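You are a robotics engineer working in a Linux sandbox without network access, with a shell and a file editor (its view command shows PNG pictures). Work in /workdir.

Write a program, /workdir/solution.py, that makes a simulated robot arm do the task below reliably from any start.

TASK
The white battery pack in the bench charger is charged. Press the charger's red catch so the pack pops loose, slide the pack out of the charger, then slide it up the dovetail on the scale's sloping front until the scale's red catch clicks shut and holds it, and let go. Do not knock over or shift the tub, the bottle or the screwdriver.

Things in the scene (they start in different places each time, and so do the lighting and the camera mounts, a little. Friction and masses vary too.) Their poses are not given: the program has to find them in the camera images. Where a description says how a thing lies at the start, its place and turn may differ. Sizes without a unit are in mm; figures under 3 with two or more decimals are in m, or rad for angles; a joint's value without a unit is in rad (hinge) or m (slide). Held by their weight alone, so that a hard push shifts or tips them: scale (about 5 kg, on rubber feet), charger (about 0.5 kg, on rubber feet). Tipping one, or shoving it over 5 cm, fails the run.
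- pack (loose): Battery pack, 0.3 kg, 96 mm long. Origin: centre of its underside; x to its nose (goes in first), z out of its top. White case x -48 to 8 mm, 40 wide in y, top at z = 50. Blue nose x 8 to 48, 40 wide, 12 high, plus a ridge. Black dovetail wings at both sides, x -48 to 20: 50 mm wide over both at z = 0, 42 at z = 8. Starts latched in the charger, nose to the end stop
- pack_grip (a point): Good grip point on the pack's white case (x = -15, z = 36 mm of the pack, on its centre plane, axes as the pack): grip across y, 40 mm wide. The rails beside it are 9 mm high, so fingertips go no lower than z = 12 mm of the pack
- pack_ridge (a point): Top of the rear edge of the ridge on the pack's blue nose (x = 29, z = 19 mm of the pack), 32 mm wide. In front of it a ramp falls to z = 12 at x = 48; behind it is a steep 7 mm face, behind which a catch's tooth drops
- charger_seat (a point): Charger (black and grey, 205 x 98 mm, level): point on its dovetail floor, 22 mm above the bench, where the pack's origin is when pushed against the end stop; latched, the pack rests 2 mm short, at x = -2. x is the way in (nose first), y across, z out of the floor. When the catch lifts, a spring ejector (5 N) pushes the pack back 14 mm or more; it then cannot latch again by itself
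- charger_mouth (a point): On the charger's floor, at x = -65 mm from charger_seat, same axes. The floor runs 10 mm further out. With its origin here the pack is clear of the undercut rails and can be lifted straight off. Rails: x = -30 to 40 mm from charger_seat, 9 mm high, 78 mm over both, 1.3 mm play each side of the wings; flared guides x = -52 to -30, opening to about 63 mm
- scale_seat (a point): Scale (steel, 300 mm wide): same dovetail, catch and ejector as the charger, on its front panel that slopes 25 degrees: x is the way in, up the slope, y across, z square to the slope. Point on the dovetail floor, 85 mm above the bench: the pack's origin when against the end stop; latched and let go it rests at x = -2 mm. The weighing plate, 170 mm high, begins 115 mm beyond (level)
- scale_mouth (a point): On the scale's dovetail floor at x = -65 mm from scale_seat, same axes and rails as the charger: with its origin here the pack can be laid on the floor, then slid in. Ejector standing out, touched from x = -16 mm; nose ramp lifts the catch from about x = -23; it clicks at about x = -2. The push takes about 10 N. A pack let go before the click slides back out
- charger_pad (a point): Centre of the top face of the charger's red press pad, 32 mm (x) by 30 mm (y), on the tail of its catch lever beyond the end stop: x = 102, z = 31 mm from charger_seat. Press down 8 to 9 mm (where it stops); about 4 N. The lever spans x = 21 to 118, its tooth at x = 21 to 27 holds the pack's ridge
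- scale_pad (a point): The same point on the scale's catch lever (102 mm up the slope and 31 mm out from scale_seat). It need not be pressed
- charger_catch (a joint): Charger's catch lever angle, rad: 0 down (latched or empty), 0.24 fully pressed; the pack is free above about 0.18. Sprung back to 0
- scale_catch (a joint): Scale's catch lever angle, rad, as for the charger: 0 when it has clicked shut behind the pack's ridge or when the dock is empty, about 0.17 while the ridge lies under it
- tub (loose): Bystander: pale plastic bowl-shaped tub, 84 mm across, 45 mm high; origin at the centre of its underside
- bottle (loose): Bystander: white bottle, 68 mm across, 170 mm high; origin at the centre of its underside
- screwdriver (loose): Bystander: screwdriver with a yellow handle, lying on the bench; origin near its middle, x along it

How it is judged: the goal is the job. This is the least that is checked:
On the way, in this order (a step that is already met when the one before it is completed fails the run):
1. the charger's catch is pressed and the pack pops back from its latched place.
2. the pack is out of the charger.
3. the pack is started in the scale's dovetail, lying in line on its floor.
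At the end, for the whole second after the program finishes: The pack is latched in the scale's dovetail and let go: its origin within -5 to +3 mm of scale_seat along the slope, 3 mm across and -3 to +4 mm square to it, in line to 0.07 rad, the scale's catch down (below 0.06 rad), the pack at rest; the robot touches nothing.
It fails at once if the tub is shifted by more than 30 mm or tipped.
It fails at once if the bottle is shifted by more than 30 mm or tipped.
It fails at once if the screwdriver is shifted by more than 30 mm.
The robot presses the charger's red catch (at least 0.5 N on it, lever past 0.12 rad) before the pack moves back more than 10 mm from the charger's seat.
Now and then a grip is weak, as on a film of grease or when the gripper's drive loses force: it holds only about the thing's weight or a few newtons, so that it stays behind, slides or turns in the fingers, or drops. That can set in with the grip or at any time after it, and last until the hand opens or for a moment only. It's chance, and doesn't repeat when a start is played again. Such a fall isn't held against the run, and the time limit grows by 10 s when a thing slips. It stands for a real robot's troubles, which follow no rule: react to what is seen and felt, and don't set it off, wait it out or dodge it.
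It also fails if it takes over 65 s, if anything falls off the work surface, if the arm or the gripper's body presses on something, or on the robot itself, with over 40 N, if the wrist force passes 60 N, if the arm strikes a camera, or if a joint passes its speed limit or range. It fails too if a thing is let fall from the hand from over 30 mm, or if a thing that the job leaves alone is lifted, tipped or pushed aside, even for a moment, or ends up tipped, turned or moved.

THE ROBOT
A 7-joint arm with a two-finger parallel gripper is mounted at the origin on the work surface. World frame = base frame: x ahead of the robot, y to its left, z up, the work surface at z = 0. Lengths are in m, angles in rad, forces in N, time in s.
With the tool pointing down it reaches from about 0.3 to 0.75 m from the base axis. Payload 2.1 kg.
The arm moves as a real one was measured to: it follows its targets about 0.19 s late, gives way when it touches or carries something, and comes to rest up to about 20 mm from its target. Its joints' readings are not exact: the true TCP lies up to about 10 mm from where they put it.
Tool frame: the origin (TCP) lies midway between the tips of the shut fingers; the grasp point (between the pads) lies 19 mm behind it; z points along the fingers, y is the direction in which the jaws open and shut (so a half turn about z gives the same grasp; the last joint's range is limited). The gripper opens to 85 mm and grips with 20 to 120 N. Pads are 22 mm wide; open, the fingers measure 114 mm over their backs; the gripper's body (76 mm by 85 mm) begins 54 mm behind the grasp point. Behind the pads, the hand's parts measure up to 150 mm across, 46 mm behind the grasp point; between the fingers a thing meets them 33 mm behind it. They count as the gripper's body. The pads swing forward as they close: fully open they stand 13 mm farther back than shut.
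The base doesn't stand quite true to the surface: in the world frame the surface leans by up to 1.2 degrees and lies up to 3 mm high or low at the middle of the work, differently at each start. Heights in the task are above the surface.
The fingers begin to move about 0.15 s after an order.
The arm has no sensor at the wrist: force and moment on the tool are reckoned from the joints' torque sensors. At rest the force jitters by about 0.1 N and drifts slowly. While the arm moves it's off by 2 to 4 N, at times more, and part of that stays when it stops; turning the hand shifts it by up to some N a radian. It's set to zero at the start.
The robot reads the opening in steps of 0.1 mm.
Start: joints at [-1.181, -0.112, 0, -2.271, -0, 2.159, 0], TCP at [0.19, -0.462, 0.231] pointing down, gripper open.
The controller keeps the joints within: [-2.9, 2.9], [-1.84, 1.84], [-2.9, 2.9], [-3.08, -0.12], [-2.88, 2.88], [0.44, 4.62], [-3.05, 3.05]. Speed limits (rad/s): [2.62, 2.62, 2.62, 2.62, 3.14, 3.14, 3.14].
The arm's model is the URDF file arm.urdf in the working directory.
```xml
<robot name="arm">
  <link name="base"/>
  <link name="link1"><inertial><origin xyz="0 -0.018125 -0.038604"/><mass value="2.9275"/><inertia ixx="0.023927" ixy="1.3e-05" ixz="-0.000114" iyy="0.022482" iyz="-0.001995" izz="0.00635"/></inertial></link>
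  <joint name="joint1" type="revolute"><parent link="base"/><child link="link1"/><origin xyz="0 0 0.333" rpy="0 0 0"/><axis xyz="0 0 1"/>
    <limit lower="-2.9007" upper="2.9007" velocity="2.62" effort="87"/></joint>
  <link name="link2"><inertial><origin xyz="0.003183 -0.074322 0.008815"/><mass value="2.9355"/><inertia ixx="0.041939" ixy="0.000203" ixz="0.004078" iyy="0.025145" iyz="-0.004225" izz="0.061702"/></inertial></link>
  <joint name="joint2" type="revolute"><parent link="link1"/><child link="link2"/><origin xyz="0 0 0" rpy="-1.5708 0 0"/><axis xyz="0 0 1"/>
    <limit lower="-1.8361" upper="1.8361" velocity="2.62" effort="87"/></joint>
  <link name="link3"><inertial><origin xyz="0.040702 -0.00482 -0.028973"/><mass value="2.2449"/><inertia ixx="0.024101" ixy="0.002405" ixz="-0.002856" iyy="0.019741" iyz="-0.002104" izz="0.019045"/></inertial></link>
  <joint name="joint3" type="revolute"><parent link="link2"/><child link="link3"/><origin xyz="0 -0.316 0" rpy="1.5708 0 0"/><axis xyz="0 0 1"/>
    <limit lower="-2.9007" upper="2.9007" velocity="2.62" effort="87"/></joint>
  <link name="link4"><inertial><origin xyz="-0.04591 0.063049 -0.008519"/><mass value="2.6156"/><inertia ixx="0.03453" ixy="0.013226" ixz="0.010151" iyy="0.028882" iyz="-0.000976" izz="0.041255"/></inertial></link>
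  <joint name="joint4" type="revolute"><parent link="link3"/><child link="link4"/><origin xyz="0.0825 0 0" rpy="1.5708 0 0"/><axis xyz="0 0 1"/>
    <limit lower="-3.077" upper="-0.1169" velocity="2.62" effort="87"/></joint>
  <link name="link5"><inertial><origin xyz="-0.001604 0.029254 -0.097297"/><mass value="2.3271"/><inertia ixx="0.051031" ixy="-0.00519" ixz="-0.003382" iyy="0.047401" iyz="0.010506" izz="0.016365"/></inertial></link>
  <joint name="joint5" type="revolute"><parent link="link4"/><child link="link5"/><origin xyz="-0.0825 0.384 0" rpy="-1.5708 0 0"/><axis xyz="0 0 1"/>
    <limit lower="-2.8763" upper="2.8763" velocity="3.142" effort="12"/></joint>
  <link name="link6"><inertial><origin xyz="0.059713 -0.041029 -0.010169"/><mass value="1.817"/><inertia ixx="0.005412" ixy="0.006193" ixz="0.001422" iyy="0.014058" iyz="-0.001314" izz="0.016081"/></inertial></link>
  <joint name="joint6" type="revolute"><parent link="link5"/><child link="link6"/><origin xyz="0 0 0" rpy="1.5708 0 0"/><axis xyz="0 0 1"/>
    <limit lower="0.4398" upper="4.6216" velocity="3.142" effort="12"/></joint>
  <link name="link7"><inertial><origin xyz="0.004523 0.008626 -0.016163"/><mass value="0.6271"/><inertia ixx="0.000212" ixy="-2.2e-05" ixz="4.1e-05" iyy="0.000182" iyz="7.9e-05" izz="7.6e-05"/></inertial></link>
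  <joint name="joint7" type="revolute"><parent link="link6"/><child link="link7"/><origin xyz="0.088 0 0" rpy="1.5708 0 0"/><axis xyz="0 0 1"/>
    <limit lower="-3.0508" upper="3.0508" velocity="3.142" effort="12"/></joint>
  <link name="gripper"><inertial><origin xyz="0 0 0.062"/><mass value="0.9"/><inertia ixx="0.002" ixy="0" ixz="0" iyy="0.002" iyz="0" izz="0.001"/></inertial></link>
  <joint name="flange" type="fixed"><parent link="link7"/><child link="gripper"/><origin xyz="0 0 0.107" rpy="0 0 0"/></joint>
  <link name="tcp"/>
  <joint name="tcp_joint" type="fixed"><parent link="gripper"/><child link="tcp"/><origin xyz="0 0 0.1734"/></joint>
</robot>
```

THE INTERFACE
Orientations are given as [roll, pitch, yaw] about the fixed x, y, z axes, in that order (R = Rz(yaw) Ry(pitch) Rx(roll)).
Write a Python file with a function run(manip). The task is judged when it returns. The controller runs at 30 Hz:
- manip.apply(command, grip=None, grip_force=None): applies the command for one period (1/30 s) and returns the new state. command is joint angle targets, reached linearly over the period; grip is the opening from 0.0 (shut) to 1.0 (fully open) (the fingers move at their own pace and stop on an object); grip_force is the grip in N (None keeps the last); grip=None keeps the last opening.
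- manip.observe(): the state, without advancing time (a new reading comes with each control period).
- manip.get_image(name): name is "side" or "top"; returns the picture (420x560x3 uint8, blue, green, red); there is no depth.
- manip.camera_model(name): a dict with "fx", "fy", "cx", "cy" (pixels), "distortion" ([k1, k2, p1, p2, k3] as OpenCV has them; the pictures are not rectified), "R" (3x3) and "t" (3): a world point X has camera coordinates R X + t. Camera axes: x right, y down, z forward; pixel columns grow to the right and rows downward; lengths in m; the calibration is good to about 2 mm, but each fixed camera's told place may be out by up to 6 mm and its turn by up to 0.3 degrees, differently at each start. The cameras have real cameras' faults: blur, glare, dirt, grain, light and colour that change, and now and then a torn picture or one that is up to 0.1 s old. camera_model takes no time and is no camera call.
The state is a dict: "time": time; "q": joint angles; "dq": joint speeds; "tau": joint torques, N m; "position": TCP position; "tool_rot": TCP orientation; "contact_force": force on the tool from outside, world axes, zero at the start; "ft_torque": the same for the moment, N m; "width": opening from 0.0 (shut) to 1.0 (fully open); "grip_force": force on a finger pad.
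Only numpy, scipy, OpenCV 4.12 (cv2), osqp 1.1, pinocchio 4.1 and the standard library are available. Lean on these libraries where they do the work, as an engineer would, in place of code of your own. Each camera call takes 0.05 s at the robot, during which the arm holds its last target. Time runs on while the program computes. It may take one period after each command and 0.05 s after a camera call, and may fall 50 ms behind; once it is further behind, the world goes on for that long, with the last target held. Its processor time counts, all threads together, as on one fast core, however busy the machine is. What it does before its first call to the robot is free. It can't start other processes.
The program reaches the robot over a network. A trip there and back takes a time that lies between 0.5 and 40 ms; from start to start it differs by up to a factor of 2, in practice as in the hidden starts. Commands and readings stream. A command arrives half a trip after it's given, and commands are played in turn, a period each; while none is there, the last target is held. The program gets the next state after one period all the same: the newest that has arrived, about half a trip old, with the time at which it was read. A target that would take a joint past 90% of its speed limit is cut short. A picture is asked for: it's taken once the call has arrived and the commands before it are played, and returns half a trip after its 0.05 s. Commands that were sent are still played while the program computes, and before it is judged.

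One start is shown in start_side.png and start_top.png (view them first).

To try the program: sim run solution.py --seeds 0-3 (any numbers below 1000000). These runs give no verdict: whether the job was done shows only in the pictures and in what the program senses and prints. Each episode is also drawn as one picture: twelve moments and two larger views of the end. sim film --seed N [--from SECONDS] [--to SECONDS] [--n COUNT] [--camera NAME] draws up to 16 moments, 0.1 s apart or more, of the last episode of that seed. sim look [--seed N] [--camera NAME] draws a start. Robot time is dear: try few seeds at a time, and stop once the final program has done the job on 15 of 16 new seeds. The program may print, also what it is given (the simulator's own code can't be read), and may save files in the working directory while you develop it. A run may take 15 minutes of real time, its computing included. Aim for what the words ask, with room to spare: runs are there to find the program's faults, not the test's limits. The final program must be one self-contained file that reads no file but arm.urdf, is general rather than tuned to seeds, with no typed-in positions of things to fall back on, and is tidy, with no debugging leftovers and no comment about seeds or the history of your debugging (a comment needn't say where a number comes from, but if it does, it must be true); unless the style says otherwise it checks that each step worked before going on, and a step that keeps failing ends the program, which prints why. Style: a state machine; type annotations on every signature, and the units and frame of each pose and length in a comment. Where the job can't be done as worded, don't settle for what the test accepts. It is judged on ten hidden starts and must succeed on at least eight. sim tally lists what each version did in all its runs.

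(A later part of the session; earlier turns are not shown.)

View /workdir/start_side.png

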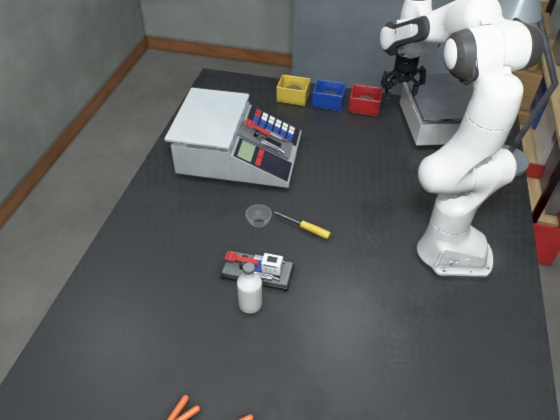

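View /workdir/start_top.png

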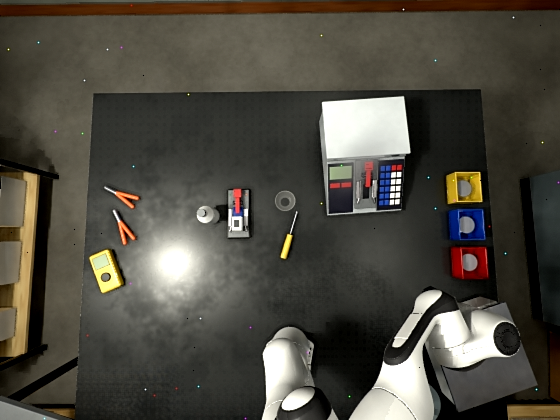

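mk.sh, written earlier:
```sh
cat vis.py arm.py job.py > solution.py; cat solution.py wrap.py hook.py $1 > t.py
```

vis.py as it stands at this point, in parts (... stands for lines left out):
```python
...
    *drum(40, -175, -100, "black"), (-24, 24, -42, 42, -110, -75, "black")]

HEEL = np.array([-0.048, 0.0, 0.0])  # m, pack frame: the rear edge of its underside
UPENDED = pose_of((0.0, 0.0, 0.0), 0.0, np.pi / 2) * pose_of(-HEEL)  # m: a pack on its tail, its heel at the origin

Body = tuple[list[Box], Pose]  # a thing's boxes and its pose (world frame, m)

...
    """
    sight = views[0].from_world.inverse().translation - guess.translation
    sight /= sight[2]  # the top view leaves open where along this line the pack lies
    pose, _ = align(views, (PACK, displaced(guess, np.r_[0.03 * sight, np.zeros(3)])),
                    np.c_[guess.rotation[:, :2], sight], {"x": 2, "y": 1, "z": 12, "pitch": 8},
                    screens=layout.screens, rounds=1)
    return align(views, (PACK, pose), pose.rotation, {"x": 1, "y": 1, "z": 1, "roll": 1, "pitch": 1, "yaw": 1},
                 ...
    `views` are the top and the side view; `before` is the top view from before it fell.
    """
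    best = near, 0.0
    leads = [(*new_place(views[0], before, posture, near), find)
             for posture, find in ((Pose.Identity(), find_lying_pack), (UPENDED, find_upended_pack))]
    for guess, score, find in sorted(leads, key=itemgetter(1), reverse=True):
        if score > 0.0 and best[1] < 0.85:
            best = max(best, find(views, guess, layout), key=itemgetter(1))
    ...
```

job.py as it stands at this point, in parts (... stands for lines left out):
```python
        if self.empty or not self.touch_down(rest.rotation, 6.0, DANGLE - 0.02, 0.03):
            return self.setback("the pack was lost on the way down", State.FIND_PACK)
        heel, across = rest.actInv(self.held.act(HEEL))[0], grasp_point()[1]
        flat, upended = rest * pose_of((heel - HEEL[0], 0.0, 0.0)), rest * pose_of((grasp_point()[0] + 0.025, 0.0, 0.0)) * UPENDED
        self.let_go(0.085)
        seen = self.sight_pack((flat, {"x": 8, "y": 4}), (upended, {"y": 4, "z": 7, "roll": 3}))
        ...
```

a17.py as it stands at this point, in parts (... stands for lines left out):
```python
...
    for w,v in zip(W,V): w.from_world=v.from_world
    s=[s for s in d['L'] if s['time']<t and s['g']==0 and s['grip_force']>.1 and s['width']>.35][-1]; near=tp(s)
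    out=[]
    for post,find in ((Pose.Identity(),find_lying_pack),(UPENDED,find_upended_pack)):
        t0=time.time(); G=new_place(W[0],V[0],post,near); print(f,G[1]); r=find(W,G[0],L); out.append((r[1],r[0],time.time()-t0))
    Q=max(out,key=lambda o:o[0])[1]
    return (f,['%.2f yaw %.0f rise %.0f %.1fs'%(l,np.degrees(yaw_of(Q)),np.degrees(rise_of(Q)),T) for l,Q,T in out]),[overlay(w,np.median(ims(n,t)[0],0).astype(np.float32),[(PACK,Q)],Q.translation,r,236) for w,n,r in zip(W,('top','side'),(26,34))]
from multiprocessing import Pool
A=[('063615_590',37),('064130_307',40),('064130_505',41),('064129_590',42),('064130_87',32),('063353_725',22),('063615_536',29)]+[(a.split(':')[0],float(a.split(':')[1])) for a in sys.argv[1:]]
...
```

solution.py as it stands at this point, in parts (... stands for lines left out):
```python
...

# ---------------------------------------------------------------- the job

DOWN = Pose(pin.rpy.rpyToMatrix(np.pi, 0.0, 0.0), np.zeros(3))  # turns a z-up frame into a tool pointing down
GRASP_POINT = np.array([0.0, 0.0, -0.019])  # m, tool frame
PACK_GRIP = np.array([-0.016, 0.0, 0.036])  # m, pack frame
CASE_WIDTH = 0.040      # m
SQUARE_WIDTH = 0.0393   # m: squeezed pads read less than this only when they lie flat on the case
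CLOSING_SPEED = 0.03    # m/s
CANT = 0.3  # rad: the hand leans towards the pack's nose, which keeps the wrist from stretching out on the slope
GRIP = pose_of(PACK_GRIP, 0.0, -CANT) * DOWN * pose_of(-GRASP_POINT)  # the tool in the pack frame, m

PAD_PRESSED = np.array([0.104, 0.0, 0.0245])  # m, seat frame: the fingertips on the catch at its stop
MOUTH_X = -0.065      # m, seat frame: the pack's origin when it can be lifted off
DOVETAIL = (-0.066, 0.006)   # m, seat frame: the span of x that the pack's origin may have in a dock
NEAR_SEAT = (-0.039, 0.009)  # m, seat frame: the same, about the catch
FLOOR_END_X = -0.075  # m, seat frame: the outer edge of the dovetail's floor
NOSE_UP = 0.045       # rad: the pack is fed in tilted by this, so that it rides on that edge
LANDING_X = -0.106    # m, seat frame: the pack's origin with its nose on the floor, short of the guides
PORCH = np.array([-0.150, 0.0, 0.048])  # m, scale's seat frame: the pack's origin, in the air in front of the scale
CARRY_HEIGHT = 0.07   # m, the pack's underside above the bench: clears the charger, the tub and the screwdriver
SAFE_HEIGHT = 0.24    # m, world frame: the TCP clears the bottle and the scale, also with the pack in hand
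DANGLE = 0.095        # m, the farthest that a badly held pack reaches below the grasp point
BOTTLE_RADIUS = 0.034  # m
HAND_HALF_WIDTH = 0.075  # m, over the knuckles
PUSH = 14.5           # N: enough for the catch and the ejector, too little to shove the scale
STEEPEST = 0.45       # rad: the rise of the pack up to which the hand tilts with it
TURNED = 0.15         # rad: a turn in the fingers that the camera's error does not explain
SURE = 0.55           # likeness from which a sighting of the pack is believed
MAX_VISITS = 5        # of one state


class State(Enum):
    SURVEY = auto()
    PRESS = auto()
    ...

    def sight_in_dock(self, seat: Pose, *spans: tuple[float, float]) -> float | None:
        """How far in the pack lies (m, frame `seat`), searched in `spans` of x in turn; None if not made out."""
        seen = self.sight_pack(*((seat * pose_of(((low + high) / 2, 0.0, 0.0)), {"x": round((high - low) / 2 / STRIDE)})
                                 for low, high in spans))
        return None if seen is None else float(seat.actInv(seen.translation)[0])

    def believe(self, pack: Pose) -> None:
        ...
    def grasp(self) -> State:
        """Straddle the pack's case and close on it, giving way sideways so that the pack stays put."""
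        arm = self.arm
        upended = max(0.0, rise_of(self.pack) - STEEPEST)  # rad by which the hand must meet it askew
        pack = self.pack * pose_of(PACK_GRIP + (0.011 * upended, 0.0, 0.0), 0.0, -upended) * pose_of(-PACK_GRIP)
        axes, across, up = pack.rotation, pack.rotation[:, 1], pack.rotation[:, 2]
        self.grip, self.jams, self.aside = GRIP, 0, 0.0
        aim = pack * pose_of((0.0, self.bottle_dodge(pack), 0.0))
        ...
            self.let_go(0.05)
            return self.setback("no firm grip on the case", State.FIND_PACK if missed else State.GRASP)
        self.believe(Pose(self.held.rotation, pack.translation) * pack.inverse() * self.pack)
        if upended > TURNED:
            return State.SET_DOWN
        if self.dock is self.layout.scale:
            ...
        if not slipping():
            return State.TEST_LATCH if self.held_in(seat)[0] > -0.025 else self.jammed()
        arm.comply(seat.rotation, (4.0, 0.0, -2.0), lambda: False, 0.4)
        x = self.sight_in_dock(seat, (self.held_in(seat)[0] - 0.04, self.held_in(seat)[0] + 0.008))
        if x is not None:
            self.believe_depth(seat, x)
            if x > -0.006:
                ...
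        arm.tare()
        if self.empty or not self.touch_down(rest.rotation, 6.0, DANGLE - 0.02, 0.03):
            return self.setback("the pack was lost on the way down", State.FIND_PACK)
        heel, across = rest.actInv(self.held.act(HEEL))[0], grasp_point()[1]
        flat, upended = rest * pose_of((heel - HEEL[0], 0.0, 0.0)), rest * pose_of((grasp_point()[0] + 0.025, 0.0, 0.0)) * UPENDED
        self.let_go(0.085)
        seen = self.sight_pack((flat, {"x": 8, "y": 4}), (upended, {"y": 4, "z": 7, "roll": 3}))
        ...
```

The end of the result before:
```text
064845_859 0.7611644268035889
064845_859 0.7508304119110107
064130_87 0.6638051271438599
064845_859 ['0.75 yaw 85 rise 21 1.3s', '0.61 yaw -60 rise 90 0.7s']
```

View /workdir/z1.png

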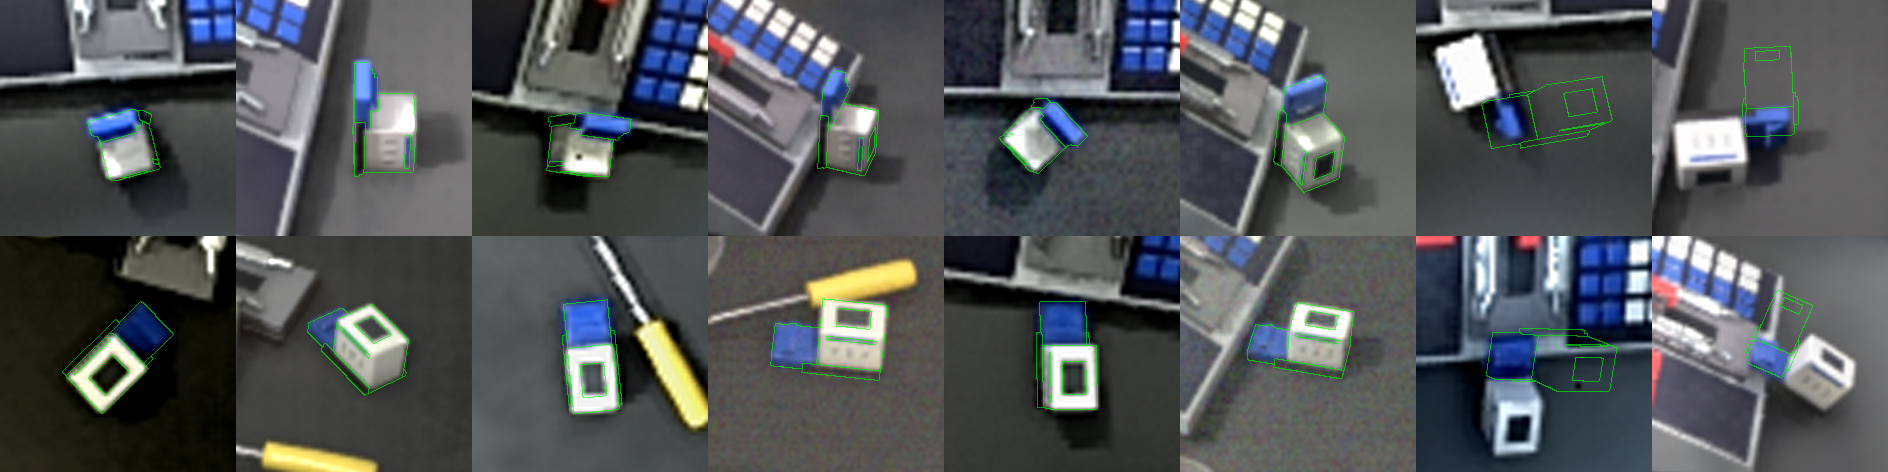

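```bash
cd /workdir; python3 - <<'E'
def rep(a,b):
    global s
    assert s.count(a)==1,(s.count(a),a)
    s=s.replace(a,b)
s=open('vis.py').read()
rep('''UPENDED = pose_of((0.0, 0.0, 0.0), 0.0, np.pi / 2) * pose_of(-HEEL)  # m: a pack on its tail, its heel at the origin
''','''# A pack that lies flat, leans with its nose on something, or stands on its tail; m, with its heel at the origin.
FLAT, LEANING, UPENDED = (pose_of(np.zeros(3), 0.0, rise) * pose_of(-HEEL) for rise in (0.0, 0.55, np.pi / 2))
''')
rep('''    leads = [(*new_place(views[0], before, posture, near), find)
             for posture, find in ((Pose.Identity(), find_lying_pack), (UPENDED, find_upended_pack))]
''','''    leads = [(*new_place(views[0], before, posture, near), find) for posture, find
             in ((FLAT, find_lying_pack), (LEANING, find_lying_pack), (UPENDED, find_upended_pack))]
''')
rep('''    pose, _ = align(views, (PACK, displaced(guess, np.r_[0.03 * sight, np.zeros(3)])),
                    np.c_[guess.rotation[:, :2], sight], {"x": 2, "y": 1, "z": 12, "pitch": 8},''','''    pose, _ = align(views, (PACK, displaced(guess, np.r_[0.015 * sight, np.zeros(3)])),
                    np.c_[guess.rotation[:, :2], sight], {"x": 2, "y": 1, "z": 10, "pitch": 5},''')
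open('vis.py','w').write(s)
s=open('job.py').read()
rep("rest * pose_of((heel - HEEL[0], 0.0, 0.0)), rest","rest * pose_of((heel, 0.0, 0.0)) * FLAT, rest")
open('job.py','w').write(s)
s=open('a17.py').read()
rep("((Pose.Identity(),find_lying_pack),","((FLAT,find_lying_pack),(LEANING,find_lying_pack),")
rep("print(f,G[1]); r=find(W,G[0],L)","r=find(W,G[0],L); sc.append('%.2f'%G[1])")
rep("    out=[]\n","    out=[]; sc=[]\n")
rep("    Q=max(out,key=lambda o:o[0])[1]\n","    t0=time.time(); Q,l=find_loose_pack(W,V[0],L,near); f=(f,sc,round(l,2),round(time.time()-t0,1))\n")
open('a17.py','w').write(s)
E
export OMP_NUM_THREADS=1 OPENBLAS_NUM_THREADS=1; python3 a17.py 064845_859:31 064554_87:35 064554_505:31 064844_505:30
```

View /workdir/z1.png

```text
('063615_590', ['0.63', '0.70', '0.92'], 0.89, 1.8) ['0.60 yaw 25 rise 35 1.3s', '0.69 yaw 21 rise 56 1.0s', '0.89 yaw 15 rise 90 0.8s']
('064130_307', ['0.55', '0.61', '0.86'], 0.87, 1.6) ['0.61 yaw -141 rise 33 1.0s', '0.73 yaw -163 rise 64 1.0s', '0.87 yaw -7 rise 90 0.7s']
('064130_505', ['0.61', '0.62', '0.90'], 0.88, 1.5) ['0.52 yaw 179 rise 31 1.1s', '0.73 yaw -55 rise 65 1.0s', '0.88 yaw -49 rise 90 0.7s']
('064129_590', ['0.74', '0.63', '0.79'], 0.68, 2.9) ['0.68 yaw 103 rise 22 1.1s', '0.61 yaw -145 rise 42 1.1s', '0.43 yaw 89 rise 90 0.7s']
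('064130_87', ['0.93', '0.78', '0.66'], 0.94, 2.0) ['0.94 yaw -45 rise 0 1.0s', '0.94 yaw -45 rise 1 1.0s', '0.49 yaw -1 rise 90 0.6s']
('063353_725', ['0.96', '0.89', '0.77'], 0.93, 2.1) ['0.93 yaw 7 rise 2 1.2s', '0.93 yaw 7 rise 2 0.8s', '0.29 yaw 25 rise 90 0.6s']
('063615_536', ['0.96', '0.82', '0.71'], 0.94, 1.8) ['0.94 yaw -1 rise -1 1.0s', '0.94 yaw -0 rise -0 1.0s', '0.50 yaw 42 rise 90 0.6s']
('064845_859', ['0.76', '0.88', '0.75'], 0.9, 1.9) ['0.76 yaw 86 rise 18 1.0s', '0.90 yaw 5 rise 35 1.1s', '0.61 yaw -60 rise 90 0.8s']
('064554_87', ['0.61', '0.60', '0.86'], 0.89, 1.6) ['0.49 yaw -71 rise -4 1.2s', '0.61 yaw 34 rise 57 1.1s', '0.89 yaw 23 rise 91 0.8s']
('064554_505', ['0.61', '0.67', '0.88'], 0.87, 1.7) ['0.52 yaw 109 rise 16 1.2s', '0.65 yaw -15 rise 56 1.2s', '0.87 yaw -12 rise 90 0.8s']
('064844_505', ['0.54', '0.69', '0.89'], 0.86, 1.5) ['0.46 yaw -125 rise 25 1.1s', '0.67 yaw 9 rise 56 1.0s', '0.86 yaw 16 rise 90 0.7s']
```

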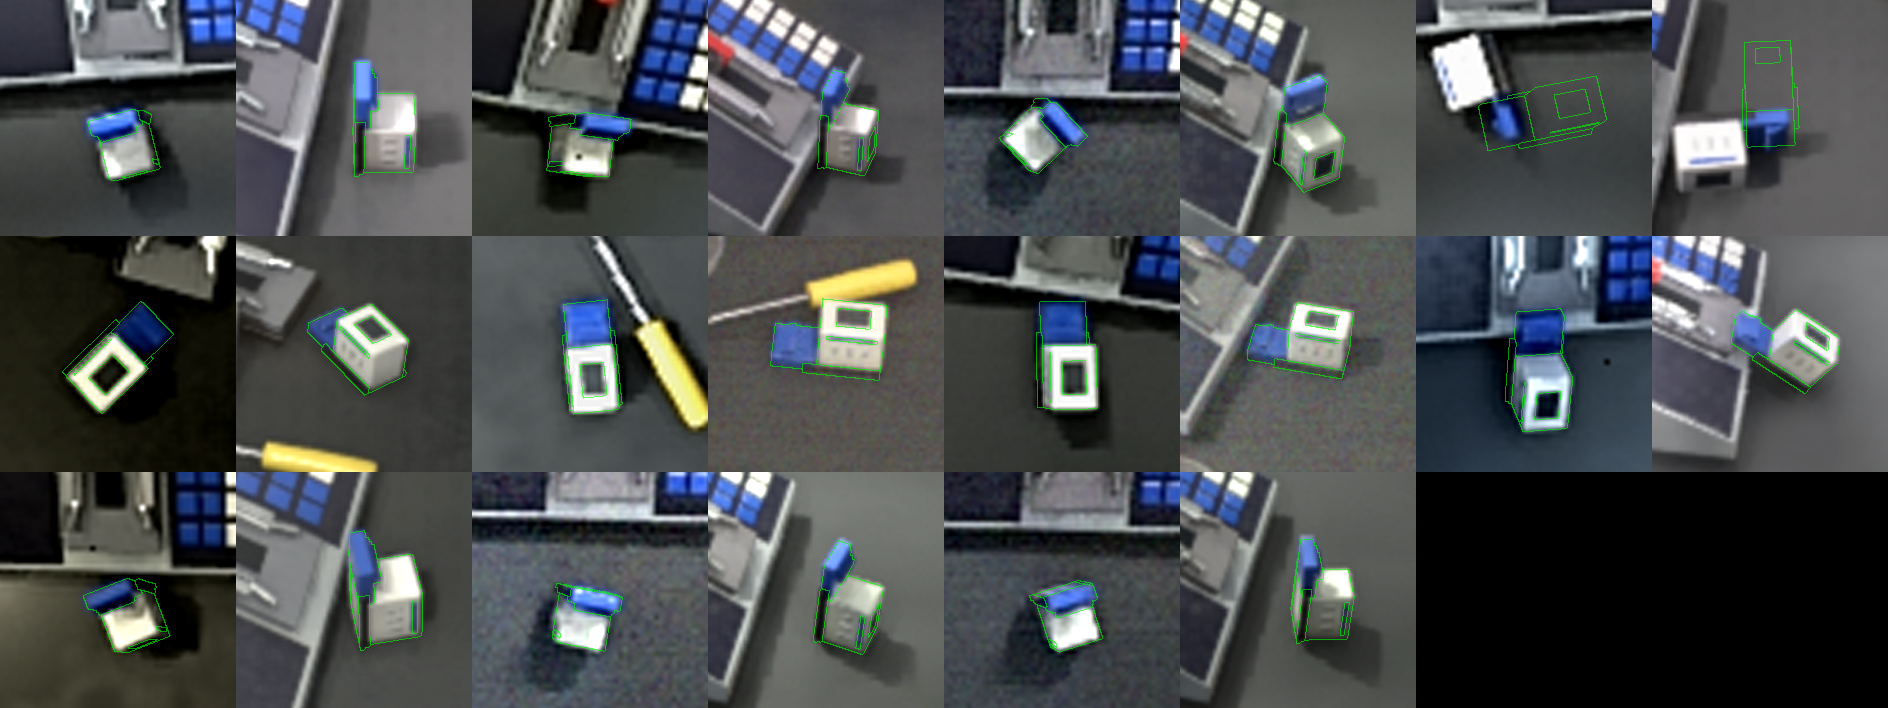

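```bash
cd /workdir; python3 - <<'E'
def rep(a,b):
    global s
    assert s.count(a)==1,(s.count(a),a)
    s=s.replace(a,b)
s=open('job.py').read()
a=s.index("DOWN = Pose("); b=s.index("class State")
s=s[:a]+'''DOWN = Pose(pin.rpy.rpyToMatrix(np.pi, 0.0, 0.0), np.zeros(3))  # turns a z-up frame into a tool pointing down
GRASP_POINT = np.array([0.0, 0.0, -0.019])  # m, tool frame
PACK_GRIP = np.array([-0.016, 0.0, 0.036])  # m, pack frame
CANT = 0.3  # rad: the hand leans towards the pack's nose, which keeps the wrist from stretching out on the slope
GRIP = pose_of(PACK_GRIP, 0.0, -CANT) * DOWN * pose_of(-GRASP_POINT)  # the tool in the pack frame, m
PAD_PRESSED = np.array([0.104, 0.0, 0.0245])  # m, seat frame: the fingertips on the catch at its stop
PORCH = np.array([-0.150, 0.0, 0.048])  # m, scale's seat frame: the pack's origin, in the air in front of the scale

CASE_WIDTH = 0.040           # m
SQUARE_WIDTH = 0.0393        # m: squeezed pads read less than this only when they lie flat on the case
CLOSING_SPEED = 0.03         # m/s
MOUTH_X = -0.065             # m, seat frame: the pack's origin when it can be lifted off
FLOOR_END_X = -0.075         # m, seat frame: the outer edge of the dovetail's floor
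LANDING_X = -0.106           # m, seat frame: the pack's origin with its nose on the floor, short of the guides
DOVETAIL = (-0.066, 0.006)   # m, seat frame: the span of x that the pack's origin may have in a dock
NEAR_SEAT = (-0.039, 0.009)  # m, seat frame: the part of it about the catch
NOSE_UP = 0.045              # rad: the pack is fed in tilted by this, so that it rides on the floor's edge
CARRY_HEIGHT = 0.07          # m, the pack's underside above the bench: clears the charger, tub and screwdriver
SAFE_HEIGHT = 0.24           # m, world frame: the TCP clears the bottle and the scale, also with the pack in hand
DANGLE = 0.095               # m, the farthest that a badly held pack reaches below the grasp point
BOTTLE_RADIUS = 0.034        # m
HAND_HALF_WIDTH = 0.075      # m, over the knuckles
PUSH = 14.5                  # N: enough for the catch and the ejector, and no more, to spare the scale a shove
TURNED = 0.15                # rad: a turn in the fingers that the camera's error does not explain
SURE = 0.55                  # likeness from which a sighting of the pack is believed
MAX_VISITS = 5               # of one state


'''+s[b:]
rep('''        upended = max(0.0, rise_of(self.pack) - STEEPEST)  # rad by which the hand must meet it askew
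        pack = self.pack * pose_of(PACK_GRIP + (0.011 * upended, 0.0, 0.0), 0.0, -upended) * pose_of(-PACK_GRIP)
''','''        upended = rise_of(self.pack) > 0.8
        pack = self.pack  # world frame, m: the pose to come to with the usual grip
        if upended:  # meet it with the hand about upright, and high enough to keep the palm off its nose
            pack = pack * pose_of(PACK_GRIP + (0.012, 0.0, 0.0), 0.0, 0.45 - rise_of(pack)) * pose_of(-PACK_GRIP)
''')
rep("if upended > TURNED:","if upended:")
rep('''        flat, upended = rest * pose_of((heel, 0.0, 0.0)) * FLAT, rest * pose_of((grasp_point()[0] + 0.025, 0.0, 0.0)) * UPENDED
''','''        flat = rest * pose_of((heel, 0.0, 0.0)) * FLAT
        upended = rest * pose_of((grasp_point()[0] + 0.025, 0.0, 0.0)) * UPENDED
''')
rep('''        heel, across = rest.actInv(self.held.act(HEEL))[0], grasp_point()[1]
''','''        heel, across = rest.actInv(self.held.act(HEEL))[0], grasp_point()[1]  # m, frame of the spot
''')
rep('''        x = self.sight_in_dock(seat, (self.held_in(seat)[0] - 0.04, self.held_in(seat)[0] + 0.008))
''','''        reached = self.held_in(seat)[0]
        x = self.sight_in_dock(seat, (reached - 0.04, reached + 0.008))
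''')
rep('''        seen = self.sight_pack(*((seat * pose_of(((low + high) / 2, 0.0, 0.0)), {"x": round((high - low) / 2 / STRIDE)})
                                 for low, high in spans))
''','''        seen = self.sight_pack(*((seat * pose_of(((low + high) / 2, 0.0, 0.0)),
                                  {"x": round((high - low) / 2 / STRIDE)}) for low, high in spans))
''')
open('job.py','w').write(s)
E
sh mk.sh; awk 'length>120{print FILENAME":"FNR": "$0}' vis.py arm.py job.py; python3 -m pyflakes solution.py 2>&1 | head; python3 - <<'E'
import ast
t=ast.parse(open('/workdir/solution.py').read())
for n in ast.walk(t):
    if isinstance(n,ast.FunctionDef):
        a=n.args
        if n.returns is None or any(x.annotation is None and x.arg!='self' for x in a.args+a.kwonlyargs+([a.vararg] if a.vararg else [])): print('unannotated',n.name)
import re,collections
src=open('/workdir/solution.py').read()
for w,c in collections.Counter(re.findall(r'[A-Za-z_]\w*',src)).items():
    if c==1 and re.search(r'(def %s\b|^\s*%s =|import .*\b%s\b|self\.%s =)'%(w,w,w,w),src,re.M): print('once',w)
E
sed -n '/^class Job/,$p' job.py
```

```text
vis.py:118:     (50.5, 101.5, 53, 140, -8, -7, "display"), (16.5, 36.5, 56, 95, -8, -6, "red"), (16.5, 36.5, 99, 138, -8, -6, "red"),
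vis.py:274:             trials = [displaced(pose, np.array(s) @ basis) for s in product(*(range(-n, n + 1) for n in freedom.values()))]
vis.py:466:     """Pose (world frame, m) and likeness of a pack that lies flat or leans on something, from its place by the top view.
arm.py:97:         """Joint angles (rad) for `pose` (world frame, m) near the present ones, untwisting elbow and wrist by `ease`."""
arm.py:101:             q = q + damped_inverse(jacobian) @ difference(pose, pin.updateFramePlacement(self.model, self.data, self.tcp))
once annotations
once numpy
once pinocchio
once press
once slide_out
once lift
once carry
once lay
once feed
once slide_in
once test_latch
once release
once withdraw
once set_down
once find_pack
class Job:
    """The state machine: each state is a method that acts, checks the outcome and returns the next state.

    Poses of things are in the world frame as the cameras see it (m); `offset` leads from there to the arm's readings.
    """

    layout: Layout
    first_top: View  # the overhead view of the untouched scene
    pack: Pose       # where the pack was last seen lying
    rest: Pose       # a spot on the bench to put the pack down on, should the grip fail

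    def __init__(self, manip: Any) -> None:
        self.arm = Arm(manip)
        self.cameras = Cameras(manip)
        self.home = at_height(self.arm.pose, SAFE_HEIGHT)  # world frame as read, m: out of both cameras' way
        self.offset = np.zeros(3)      # m, world axes: the TCP as read, less the TCP as seen
        self.grip = GRIP               # the tool in the frame of the held pack, m
        self.dock: Pose | None = None  # seat of the dock that the pack lies in
        self.visits: Counter[State] = Counter()
        self.jams = 0                  # with the present grip
        self.aside = 0.0               # m, scale's seat frame: shift away from where the pack last jammed
        self.drag = 0.0                # N, the force read against the pack while it slides freely
        self.trouble = "none"

    def run(self) -> None:
        """Go from state to state until the pack is latched in the scale or a step keeps failing."""
        state = State.SURVEY
        while state is not State.DONE:
            self.visits[state] += 1
            if self.visits[state] > MAX_VISITS:
                raise Fault(f"{state.name} keeps failing; last trouble: {self.trouble}")
            state = getattr(self, state.name.lower())()

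    def setback(self, trouble: str, then: State) -> State:
        """Report what went wrong, and pass on the state that deals with it."""
        self.trouble = trouble
        print(f"{self.arm.state['time']:.1f} s: {trouble}; next {then.name}")
        return then

    # ------------------------------------------------------------ the hand and the pack in it

    def as_read(self, tool: Pose) -> Pose:
        """The arm's goal that brings the tool to `tool` (world frame as seen, m)."""
        return Pose(tool.rotation, tool.translation + self.offset)

    def holding_at(self, pack: Pose) -> Pose:
        """The arm's goal that brings the held pack to `pack` (world frame as seen, m)."""
        return self.as_read(pack * self.grip)

    @property
    def tool(self) -> Pose:
        """The tool, world frame as seen, m."""
        pose = self.arm.pose
        return Pose(pose.rotation, pose.translation - self.offset)

    @property
    def held(self) -> Pose:
        """Where the held pack should be, world frame as seen, m."""
        return self.tool * self.grip.inverse()

    def held_in(self, seat: Pose) -> Array:
        """Origin of the held pack in the frame `seat`, m."""
        return seat.actInv(self.held.translation)

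    @property
    def grip_firm(self) -> bool:
        """Whether the fingers span the pack's case and squeeze as ordered."""
        return abs(self.arm.width - CASE_WIDTH) < 0.003 and self.arm.pad_force > 0.5 * GRIP_FORCE

    @property
    def empty(self) -> bool:
        """Whether the fingers have closed further than any part of the pack allows."""
        return self.arm.width < 0.03

    @property
    def push(self) -> float:
        """The force (N) to push the pack in with: a little more after a jam."""
        return PUSH + 2.0 * min(self.jams, 1)

    @property
    def stalled(self) -> bool:
        """Whether the pack stands still in the scale's dovetail under nearly the full push."""
        way_in = self.layout.scale.rotation[:, 0]
        return -self.arm.force @ way_in > self.push - 2.5 and abs(self.arm.velocity @ way_in) < 0.003

    def sight_pack(self, *trials: tuple[Pose, Freedom]) -> Pose | None:
        """The pack (world frame, m) in the side view; None if not made out.

        Each trial is a guess (world frame, m) and how far to search about it; the likeliest comes first.
        """
        view = self.cameras.look("side")
        screens = [*self.layout.screens, (HAND, self.tool)]
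        best, to_beat = None, SURE
        for guess, freedom in trials:
            pose, likeness = align([view], (PACK, guess), guess.rotation, freedom, self.layout.scenery, screens, 3)
            if likeness > to_beat:
                best, to_beat = pose, likeness + 0.06
            if likeness > 0.8:
                break
        return best

    def sight_in_dock(self, seat: Pose, *spans: tuple[float, float]) -> float | None:
        """How far in the pack lies (m, frame `seat`), searched in `spans` of x in turn; None if not made out."""
        seen = self.sight_pack(*((seat * pose_of(((low + high) / 2, 0.0, 0.0)),
                                  {"x": round((high - low) / 2 / STRIDE)}) for low, high in spans))
        return None if seen is None else float(seat.actInv(seen.translation)[0])

    def believe(self, pack: Pose) -> None:
        """Take the held pack to be at `pack` (world frame, m)."""
        self.grip = pack.inverse() * self.tool

    def believe_depth(self, seat: Pose, x: float) -> None:
        """Take the held pack's origin to be `x` (m) along the frame `seat`."""
        self.believe(self.held * pose_of((x - self.held_in(seat)[0], 0.0, 0.0)))

    def check_held(self) -> State | None:
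        """Feel and look whether the pack hangs as it was gripped; if not, the state that deals with it."""
        if self.empty:
            return self.setback("the pack is gone from the fingers", State.FIND_PACK)
        held = self.held
        dangling = held * pose_of(PACK_GRIP, 0.0, 0.85) * pose_of(-PACK_GRIP - (0.025, 0.0, 0.0))  # tail down
        seen = self.sight_pack((held, {"x": 3, "z": 4, "pitch": 2}), (held, {"x": 7, "z": 8, "pitch": 9}),
                               (dangling, {"x": 7, "z": 6, "pitch": 5})) or held
        grip = seen.inverse() * self.tool
        along, _, up = grip.act(GRASP_POINT) - PACK_GRIP
        if abs(along) > 0.016 or up > 0.018 or abs(rise_of(grip * GRIP.inverse())) > TURNED or not self.grip_firm:
            self.believe(seen)
            return self.setback("the grip has given way", State.SET_DOWN)
        shift = held.actInv(seen.translation)
        self.believe(held * pose_of(shift - np.clip(shift, -0.006, 0.006)))  # less may be the camera's error
        return None

    def touch_down(self, axes: Array, force: float, travel: float, speed: float = 0.018) -> bool:
        """Sink along -z of `axes` (world frame) at `speed` (m/s) to rest under `force` (N); False past `travel` (m)."""
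        arm, up = self.arm, axes[:, 2]
        start = arm.pose.translation

        def resting() -> bool:
            return arm.force @ up > 0.75 * force and abs(arm.velocity @ up) < 0.004

        arm.comply(axes, (None, None, -force), lambda: resting() or (start - arm.pose.translation) @ up > travel,
                   2.5 + travel / speed, speed=speed)
        return resting()

    def centre_on_pack(self, across: Array) -> None:
        """Close until a pad meets the case, then shift the hand along `across` (world axes) to have it midway."""
        arm = self.arm
        arm.tare()
        met_at = None  # m, the opening at the first touch
        while arm.opening > 0.03 and arm.width > CASE_WIDTH + 0.002:
            arm.opening -= CLOSING_SPEED * DT
            arm.step(arm.goal)
            if met_at is None and arm.pad_force < 0.05:
                arm.tare()
                continue
            met_at = met_at or arm.width
            if abs(arm.force @ across) > 0.9:
                break
        if met_at is not None and met_at > CASE_WIDTH + 0.004:
            shift = np.sign(arm.force @ across) * (met_at - CASE_WIDTH) / 2
            arm.opening = arm.width
            arm.move(displaced(arm.goal, np.r_[shift * across, np.zeros(3)]))
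            arm.settle(0.0015, 0.4)

    def squeeze(self, axes: Array) -> None:
        """Close gently on the case, giving way along y of `axes` (world frame); a grip already made is eased first."""
        arm = self.arm
        if arm.opening == 0.0:
            arm.opening = CASE_WIDTH + 0.006
            arm.comply(axes, (None, None, None), lambda: arm.width > CASE_WIDTH + 0.004, 0.6)
        else:
            arm.tare()

        def close_further() -> bool:
            arm.opening = max(0.0, arm.opening - CLOSING_SPEED * DT)
            return arm.pad_force > 15.0 or arm.width < 0.03

        arm.comply(axes, (None, 0.0, None), close_further, 3.0)
        arm.opening = 0.0
        arm.comply(axes, (None, 0.0, None), lambda: False, 0.3)

    def let_go(self, rise: float) -> None:
        """Open the fingers and back the hand off along them by `rise` (m)."""
        self.arm.opening = 0.066
        self.arm.comply(np.eye(3), (None, None, None), lambda: self.arm.width > 0.06, 1.0)
        self.arm.move(self.arm.goal * pose_of((0.0, 0.0, -rise)), speed=0.2)
        self.arm.hold(0.15)

    def travel(self, *goals: Pose) -> None:
        """Take the empty hand through `goals` (world frame as read, m), over the top if the first is far off."""
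        here = self.arm.goal
        if level_distance(here, goals[0]) > 0.06:
            rise = [at_height(here, SAFE_HEIGHT)] if here.translation[2] < SAFE_HEIGHT - 0.03 else []
            goals = (*rise, at_height(goals[0], SAFE_HEIGHT), *goals)
        self.arm.move(*goals, speed=0.33)

    # ------------------------------------------------------------ keeping clear of things

    def bottle_dodge(self, pack: Pose) -> float:
        """Sideways shift (m, pack frame) of the open hand over `pack` that shares out the room beside the bottle."""
        if self.layout.bottle is None:
            return 0.0
        x, y, _ = pack.actInv(self.layout.bottle.translation)
        beside = max(0.0, abs(x) - 0.03)  # m from the knuckles' reach along the pack to the bottle's axis
        if beside > BOTTLE_RADIUS:
            return 0.0
        room = abs(y) - np.sqrt(BOTTLE_RADIUS ** 2 - beside ** 2) - HAND_HALF_WIDTH
        if room < -0.01:
            raise Fault("the pack lies too close to the bottle for the hand")
        return float(-np.sign(y) * np.clip((0.03 - room) / 2, 0.0, 0.009))

    def free_spot(self, seat: Pose) -> Pose:
        """The barest of a few spots on the bench before the dock at `seat`, as a pack pose (world frame, m)."""
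        back = 0.21 if seat is self.layout.scale else 0.16  # m
        front = pose_of((*seat.translation[:2], 0.0), yaw_of(seat))
        spots = [self.layout.bench * front * pose_of((-back, y, 0.0)) for y in (0.0, -0.04, 0.04)]
        footprint = np.stack(np.broadcast_arrays(np.arange(-0.06, 0.05, 0.004)[:, None],
                                                 np.arange(-0.07, 0.07, 0.004), 0.01), -1)  # m, pack and fingers
        clutter = [np.abs(detail(self.first_top.sample(placed(spot, footprint)))).max() for spot in spots]
        return spots[int(np.argmin(clutter * np.array([1.0, 1.5, 1.5])))]

    def route(self, start: Pose, end: Pose) -> list[Pose]:
        """Pack poses (world frame, m) that lead to `end`: low, on the robot's side of things, if that way is clear."""
        if level_distance(start, end) < 0.07:
            return [end]
        layout, heading = self.layout, yaw_of(end)
        (x0, y0, z0), (x1, y1, _) = start.translation, end.translation
        if layout.bottle_sure and not on_scale(layout.scale, start):
            bottle = layout.bottle.translation[:2]
            lane = min(x0, x1, placed(layout.scale, corners(SCALE))[:, 0].min() - 0.05)
            if min(y0, y1) - 0.05 < bottle[1] < max(y0, y1) + 0.05:
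                lane = min(lane, bottle[0] - 0.13)
            path = np.r_[np.linspace((x0, y0), (lane, y0)), np.linspace((lane, y0), (lane, y1)),
                         np.linspace((lane, y1), (x1, y1))]
            gaps = np.linalg.norm(path - bottle, axis=1)
            if lane > 0.27 and gaps.min() > min(0.125, gaps[0] - 0.005):
                return [Pose(start.rotation, np.array([lane, y0, z0])),
                        layout.bench * pose_of((lane, y1, CARRY_HEIGHT), heading), end]
        height = SAFE_HEIGHT - 0.02
        return [at_height(start, height), at_height(end, height), end]

    # ------------------------------------------------------------ the states on the way

    def survey(self) -> State:
        """Find the docks and the bottle, and correct the camera mounts."""
        frames = 3 if self.visits[State.SURVEY] == 1 else 7
        top, side = self.cameras.look("top", frames), self.cameras.look("side", frames)
        layout = survey(top, side)
        if layout is None:
            return self.setback("the scale or the charger is not made out", State.SURVEY)
        self.layout, self.first_top = layout, top
        self.cameras.mounts = {"top": top.from_world, "side": side.from_world}
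        return State.PRESS

    def press(self) -> State:
        """Press the charger's catch to its stop, and see that the pack has popped back."""
        arm, seat = self.arm, self.layout.charger
        aside = (0.0, -0.012, 0.012)[(self.visits[State.PRESS] - 1) % 3]  # m, seat frame: a retry aims elsewhere
        pressed = seat * pose_of(PAD_PRESSED + (0.0, aside, 0.0), -1.0) * DOWN  # knuckles turned away from the bottle
        arm.opening = 0.008
        self.travel(self.as_read(pressed * pose_of((0.0, 0.0, -0.025))))
        arm.settle(0.002)
        arm.tare()
        if self.touch_down(seat.rotation, 12.0, 0.04):
            self.offset[2] += (self.tool.translation - pressed.translation)[2]
        arm.move(self.as_read(pressed * pose_of((0.0, 0.0, -0.075))), speed=0.2)
        arm.hold(0.1)
        x = self.sight_in_dock(seat, DOVETAIL)
        if x is None:
            return self.setback("the pack is not made out in the charger", State.FIND_PACK)
        if x > -0.01:
            return self.setback("the pack did not pop loose", State.PRESS)
        self.pack, self.dock = seat * pose_of((x, 0.0, 0.0)), seat
< truncated lines 294-301 >
...f.pack  # world frame, m: the pose to come to with the usual grip
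        if upended:  # meet it with the hand about upright, and high enough to keep the palm off its nose
            pack = pack * pose_of(PACK_GRIP + (0.012, 0.0, 0.0), 0.0, 0.45 - rise_of(pack)) * pose_of(-PACK_GRIP)
        axes, across, up = pack.rotation, pack.rotation[:, 1], pack.rotation[:, 2]
        self.grip, self.jams, self.aside = GRIP, 0, 0.0
        aim = pack * pose_of((0.0, self.bottle_dodge(pack), 0.0))
        arm.opening = FULL_OPENING
        self.travel(self.holding_at(aim * pose_of((0.0, 0.0, 0.034))))
        arm.settle(0.002)
        arm.tare()

        def blocked() -> bool:
            return arm.force @ up > 6.0 or arm.pad_force > 2.0

        arm.comply(axes, (None, None, None), lambda: blocked() or self.held_in(pack)[2] < 0.006, 2.5, (0, 0, -0.035))
        if blocked():
            arm.comply(axes, (None, None, -9.0), lambda: False, 0.4)
            finger = np.sign(arm.moment @ axes[:, 0])  # the side of the one that has landed on the pack
            arm.move(displaced(arm.goal, np.r_[0.02 * up, np.zeros(3)]))
            self.offset += 0.014 * finger * across
            return self.setback("a finger came down on the pack", State.GRASP)
        arm.move(self.holding_at(aim), overlap=0.0)
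        arm.settle(0.002)
        self.centre_on_pack(across)
        self.offset += across * self.held_in(pack)[1]
        for _ in range(3):
            self.squeeze(axes)
            if arm.width < SQUARE_WIDTH:
                break
        if not self.grip_firm:
            missed = abs(arm.width - CASE_WIDTH) > 0.003
            self.let_go(0.05)
            return self.setback("no firm grip on the case", State.FIND_PACK if missed else State.GRASP)
        self.believe(Pose(self.held.rotation, pack.translation) * pack.inverse() * self.pack)
        if upended:
            return State.SET_DOWN
        if self.dock is self.layout.scale:
            self.drag = 2.0
            self.rest = self.free_spot(self.dock)
            return State.SLIDE_IN
        if self.dock is self.layout.charger:
            self.rest = self.free_spot(self.dock)
            return State.SLIDE_OUT
        return State.LIFT

    def slide_out(self) -> State:
        """Draw the pack to the charger's mouth, bearing lightly on the floor, and see that it came along."""
        arm, seat = self.arm, self.layout.charger
        arm.comply(seat.rotation, (None, 0.0, -2.5),
                   lambda: self.held_in(seat)[0] < MOUTH_X + 0.003 or arm.force @ seat.rotation[:, 0] > 10.0,
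                   3.0, (-0.035, 0.0, 0.0))
        arm.hold(0.25)
        x = self.held_in(seat)[0]
        x = self.sight_in_dock(seat, (x - 0.006, x + 0.006), DOVETAIL) or x
        if x > MOUTH_X + 0.009:
            self.let_go(0.075)
            x = self.sight_in_dock(seat, DOVETAIL)
            if x is None:
                return self.setback("the pack is not made out in the charger", State.FIND_PACK)
            self.pack = seat * pose_of((x, 0.0, 0.0))
            return self.setback("the pack stayed behind in the rails", State.GRASP)
        self.believe_depth(seat, x)
        return State.LIFT

    def lift(self) -> State:
        """Raise the pack straight off whatever it lies on, and check the grip."""
        held = self.held
        clearance = self.layout.bench.actInv(held.translation)[2]
        self.dock = None
        self.arm.move(displaced(self.arm.goal, np.r_[0.0, 0.0, max(0.04, CARRY_HEIGHT - clearance), np.zeros(3)]),
                      speed=0.1)
        self.arm.hold(0.2)
        return self.check_held() or State.CARRY

    def carry(self) -> State:
        """Bring the pack in front of the scale, tilted to its slope, and check the grip."""
        seat = self.layout.scale
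        self.arm.move(*map(self.holding_at, self.route(self.held, seat * pose_of(PORCH))), speed=0.2)
        self.arm.settle(0.002)
        self.rest = self.free_spot(seat)
        return self.check_held() or State.LAY

    def lay(self) -> State:
        """Touch the nose down on the edge of the scale's floor, see how far off line it is, and put it in line."""
        arm, seat = self.arm, self.layout.scale
        nose = np.array([FLOOR_END_X - LANDING_X, 0.0, 0.0])  # m, pack frame: where it meets the edge
        arm.move(self.holding_at(seat * pose_of((FLOOR_END_X, 0.0, 0.022), 0.0, NOSE_UP) * pose_of(-nose)), speed=0.15)
        arm.settle(0.002)
        arm.tare()
        if not self.touch_down(seat.rotation, 4.5, 0.04) or not self.grip_firm:
            return self.regrip("the nose did not come to rest on the floor")
        self.believe(self.held * pose_of((0.0, 0.0, -seat.actInv(self.held.act(nose))[2])))
        held = self.held
        seen = self.sight_pack((held, {"x": 3, "y": 5, "pitch": 3})) or held
        if abs(rise_of(held.inverse() * seen)) > TURNED:
            return self.regrip("the pack has turned in the fingers")
        eye, point = seat.actInv(self.cameras.mounts["side"].inverse().translation), seat.actInv(seen.act(nose))
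        on_floor = point + (eye - point) * point[2] / (point[2] - eye[2])
        along, across, _ = on_floor - seat.actInv(held.act(nose))
        self.offset -= seat.rotation[:, 1] * across
        self.believe(self.held * pose_of((along, 0.0, 0.0)))
        seconds = 0.4
        arm.comply(seat.rotation, (None, None, -3.0), lambda: False, seconds,
                   (0.0, (self.aside - on_floor[1]) / seconds, 0.0))
        return State.FEED

    def feed(self) -> State:
        """Slide the pack up to the rails over the floor's edge; the hand's path tells its tilt, which is taken out."""
        arm, seat = self.arm, self.layout.scale
        edge = seat.act(np.array([FLOOR_END_X, 0.0, 0.0]))
        track = []  # the edge's x and z in the pack frame (m), and the force against the pack (N)

        def at_rails() -> bool:
            x, _, z = self.held.actInv(edge)
            if arm.force @ seat.rotation[:, 2] > 1.0 and self.held_in(seat)[0] > LANDING_X + 0.008:
                track.append((x, z, -arm.force @ seat.rotation[:, 0]))
            return self.held_in(seat)[0] > MOUTH_X or z > 0.008 or self.stalled or not self.grip_firm

        arm.comply(seat.rotation, (self.push, None, -3.5), at_rails, 4.0)
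        if self.stalled:
            return self.jammed()
        if self.held_in(seat)[0] < MOUTH_X:
            return self.regrip("the pack gave way in the fingers")
        self.drag = 0.0
        if len(track) > 12:
            xs, zs, forces = np.transpose(track)
            tilt, height, _, _ = theilslopes(zs, xs, method="joint")
            self.believe(self.held * pose_of((0.0, 0.0, height), 0.0, tilt))
            self.drag = float(np.median(forces))
            if abs(tilt) > TURNED:
                return self.regrip("the pack has turned in the fingers")
        x, y, _ = self.held_in(seat)
        arm.move(self.holding_at(seat * pose_of((x + 0.004, y, 0.0008))), overlap=0.35)
        return State.SLIDE_IN

    def slide_in(self) -> State:
        """Push the pack up the dovetail, giving way to the rails, until it stands against the end stop."""
        arm, seat = self.arm, self.layout.scale

        def slipping() -> bool:
            x = self.held_in(seat)[0]  # the ejector alone resists with 5 N from x = -0.016
            return not self.grip_firm or x > 0.01 or (x > -0.005 and -arm.force @ seat.rotation[:, 0] < self.drag + 3.0)

        def sinking() -> bool:
            return self.held_in(seat)[2] < -0.004  # the scale is being shoved along the bench

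        arm.comply(seat.rotation, (self.push, 0.0, -3.0), lambda: self.stalled or slipping() or sinking(), 5.0,
                   swivel=True)
        if not slipping():
            return State.TEST_LATCH if self.held_in(seat)[0] > -0.025 else self.jammed()
        arm.comply(seat.rotation, (4.0, 0.0, -2.0), lambda: False, 0.4)
        reached = self.held_in(seat)[0]
        x = self.sight_in_dock(seat, (reached - 0.04, reached + 0.008))
        if x is not None:
            self.believe_depth(seat, x)
            if x > -0.006:
                return State.TEST_LATCH
        return self.regrip("the pack slipped on the way in")

    def test_latch(self) -> State:
        """Pull back lightly: a latched pack stays, any other follows the hand."""
        arm, seat = self.arm, self.layout.scale
        start = self.held_in(seat)[0]
        arm.comply(seat.rotation, (-7.0, 0.0, 0.0),
                   lambda: arm.force @ seat.rotation[:, 0] > 3.0 or start - self.held_in(seat)[0] > 0.009,
                   2.5, speed=0.04, swivel=True)
        arm.comply(seat.rotation, (0.0, 0.0, 0.0), lambda: False, 0.3)
        if start - self.held_in(seat)[0] < 0.005:
            return State.RELEASE
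        x = self.sight_in_dock(seat, NEAR_SEAT)
        if x is not None:
            self.believe_depth(seat, x)
            if x > -0.005:
                return State.RELEASE
        self.jams += 1
        return self.setback("the catch did not click", State.SLIDE_IN if self.jams < 2 else State.WITHDRAW)

    def release(self) -> State:
        """Let go, back off, and see that the pack stays at the seat."""
        self.let_go(0.09)
        x = self.sight_in_dock(self.layout.scale, NEAR_SEAT)
        if x is None or x < -0.007:
            return self.setback("the pack is not seen at the scale's seat", State.FIND_PACK)
        return State.DONE

    # ------------------------------------------------------------ the states that recover

    def jammed(self) -> State:
        """Back out of a jam, to come in again a little away from the side that struck."""
        self.jams += 1
        twist = self.arm.moment @ self.layout.scale.rotation[:, 2]  # N m
        self.aside -= 0.004 * np.sign(twist) * (abs(twist) > 0.15)
        return self.setback("the pack jammed", State.WITHDRAW)

    def regrip(self, trouble: str) -> State:
        """Back out of the scale's dovetail for a new grip."""
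        self.jams = 2
        return self.setback(trouble, State.WITHDRAW)

    def withdraw(self) -> State:
        """Draw the pack out of the scale's dovetail; try again, or take a new grip if this one will not do."""
        arm, seat = self.arm, self.layout.scale

        def held_fast() -> bool:
            return arm.force @ seat.rotation[:, 0] > 10.0

        def clear() -> bool:
            return self.held_in(seat)[0] < MOUTH_X - 0.005

        arm.comply(np.eye(3), (None, None, None), lambda: self.grip_firm or self.empty, 0.4)
        arm.comply(seat.rotation, (None, 0.0, -1.5), lambda: clear() or held_fast() or self.empty, 3.5,
                   (-0.04, 0.0, 0.0), swivel=True)
        if self.empty:
            return self.setback("the pack is gone from the fingers", State.FIND_PACK)
        if not clear():
            arm.comply(seat.rotation, (0.0, 0.0, 0.0), lambda: False, 0.8)
            return self.setback("the pack is fast in the dovetail", State.RELEASE)
        arm.hold(0.1)
        raised = displaced(arm.goal, np.r_[0.025 * seat.rotation[:, 2], np.zeros(3)])
        arm.move(raised, Pose(raised.rotation, self.holding_at(seat * pose_of(PORCH)).translation), speed=0.12)
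        arm.settle(0.002)
        return self.check_held() or (State.SET_DOWN if self.jams > 1 else State.LAY)

    def set_down(self) -> State:
        """Put a badly held pack on the bench and let go, for a new grip."""
        arm, rest = self.arm, self.rest

        def grasp_point() -> Array:
            return rest.actInv(self.tool.act(GRASP_POINT))  # m, frame of the spot

        tilt = max(0.0, -rise_of(self.grip * GRIP.inverse()) - 0.65)  # rad, kept so that the hand leans no further
        hand = rest.rotation @ (pose_of(np.zeros(3), 0.0, tilt) * self.grip).rotation
        arm.move(*(self.as_read(Pose(hand, rest.act(np.array([PACK_GRIP[0], 0.0, z]))) * pose_of(-GRASP_POINT))
                   for z in (max(DANGLE, grasp_point()[2]), DANGLE)), speed=0.15)
        arm.settle(0.002)
        arm.tare()
        if self.empty or not self.touch_down(rest.rotation, 6.0, DANGLE - 0.02, 0.03):
            return self.setback("the pack was lost on the way down", State.FIND_PACK)
        heel, across = rest.actInv(self.held.act(HEEL))[0], grasp_point()[1]  # m, frame of the spot
        flat = rest * pose_of((heel, 0.0, 0.0)) * FLAT
        upended = rest * pose_of((grasp_point()[0] + 0.025, 0.0, 0.0)) * UPENDED
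        self.let_go(0.085)
        seen = self.sight_pack((flat, {"x": 8, "y": 4}), (upended, {"y": 4, "z": 7, "roll": 3}))
        if seen is None:
            return self.setback("the pack is not seen where it was put", State.FIND_PACK)
        self.pack, self.dock = seen * pose_of((0.0, across - rest.actInv(seen.translation)[1], 0.0)), None
        return State.GRASP

    def find_pack(self) -> State:
        """Take the arm out of the cameras' way and look for the pack: in either dock, or lying loose."""
        arm, layout = self.arm, self.layout
        lost_at = arm.last_grip or layout.charger
        self.travel(self.home)
        views = [self.cameras.look("top"), self.cameras.look("side")]
        layout.charger, layout.scale = (relocate(views, dock, layout.screens) for dock in layout.scenery)
        fits = [(*align(views, (PACK, seat * pose_of((-0.03, 0.0, 0.0))), seat.rotation, {"x": 11},
                        layout.scenery, layout.screens), seat) for seat in (layout.charger, layout.scale)]
        pack, likeness, self.dock = max(fits, key=itemgetter(1))
        if likeness < 0.8:
            loose, other = find_loose_pack(views, self.first_top, layout, lost_at)
            if other > likeness + 0.05:
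                pack, likeness, self.dock = loose, other, None
        if likeness < SURE + (0.2 if self.dock is None else 0.1):
            return self.setback("no pack is made out that lies on its underside or its tail", State.FIND_PACK)
        self.pack = pack
        if self.dock is not None:
            if self.dock.actInv(pack.translation)[0] < -0.008:
                return State.GRASP
            return State.DONE if self.dock is layout.scale else State.PRESS
        if abs(pack.rotation[2, 1]) > 0.35 or not -0.7 < rise_of(pack) < 1.7 or abs(yaw_of(pack)) > 2.1:
            raise Fault("the pack lies in a way that the hand cannot grip it for the dovetail")
        flat = layout.bench * pose_of((*pack.translation[:2], 0.0), yaw_of(pack))
        if np.all(np.abs(difference(pack, flat)) < [0.008] * 3 + [0.12] * 3):
            self.pack = self.rest = flat
        else:
            self.rest = self.free_spot(min(layout.charger, layout.scale, key=lambda s: level_distance(s, pack)))
        return State.GRASP


def run(manip: Any) -> None:
    """Do the job; if it cannot be done, stop and print why."""
    cv2.setNumThreads(1)
    try:
        Job(manip).run()
    except Fault as fault:
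        print(f"Stopped: {fault}")
    else:
        print("The pack is latched in the scale.")
```

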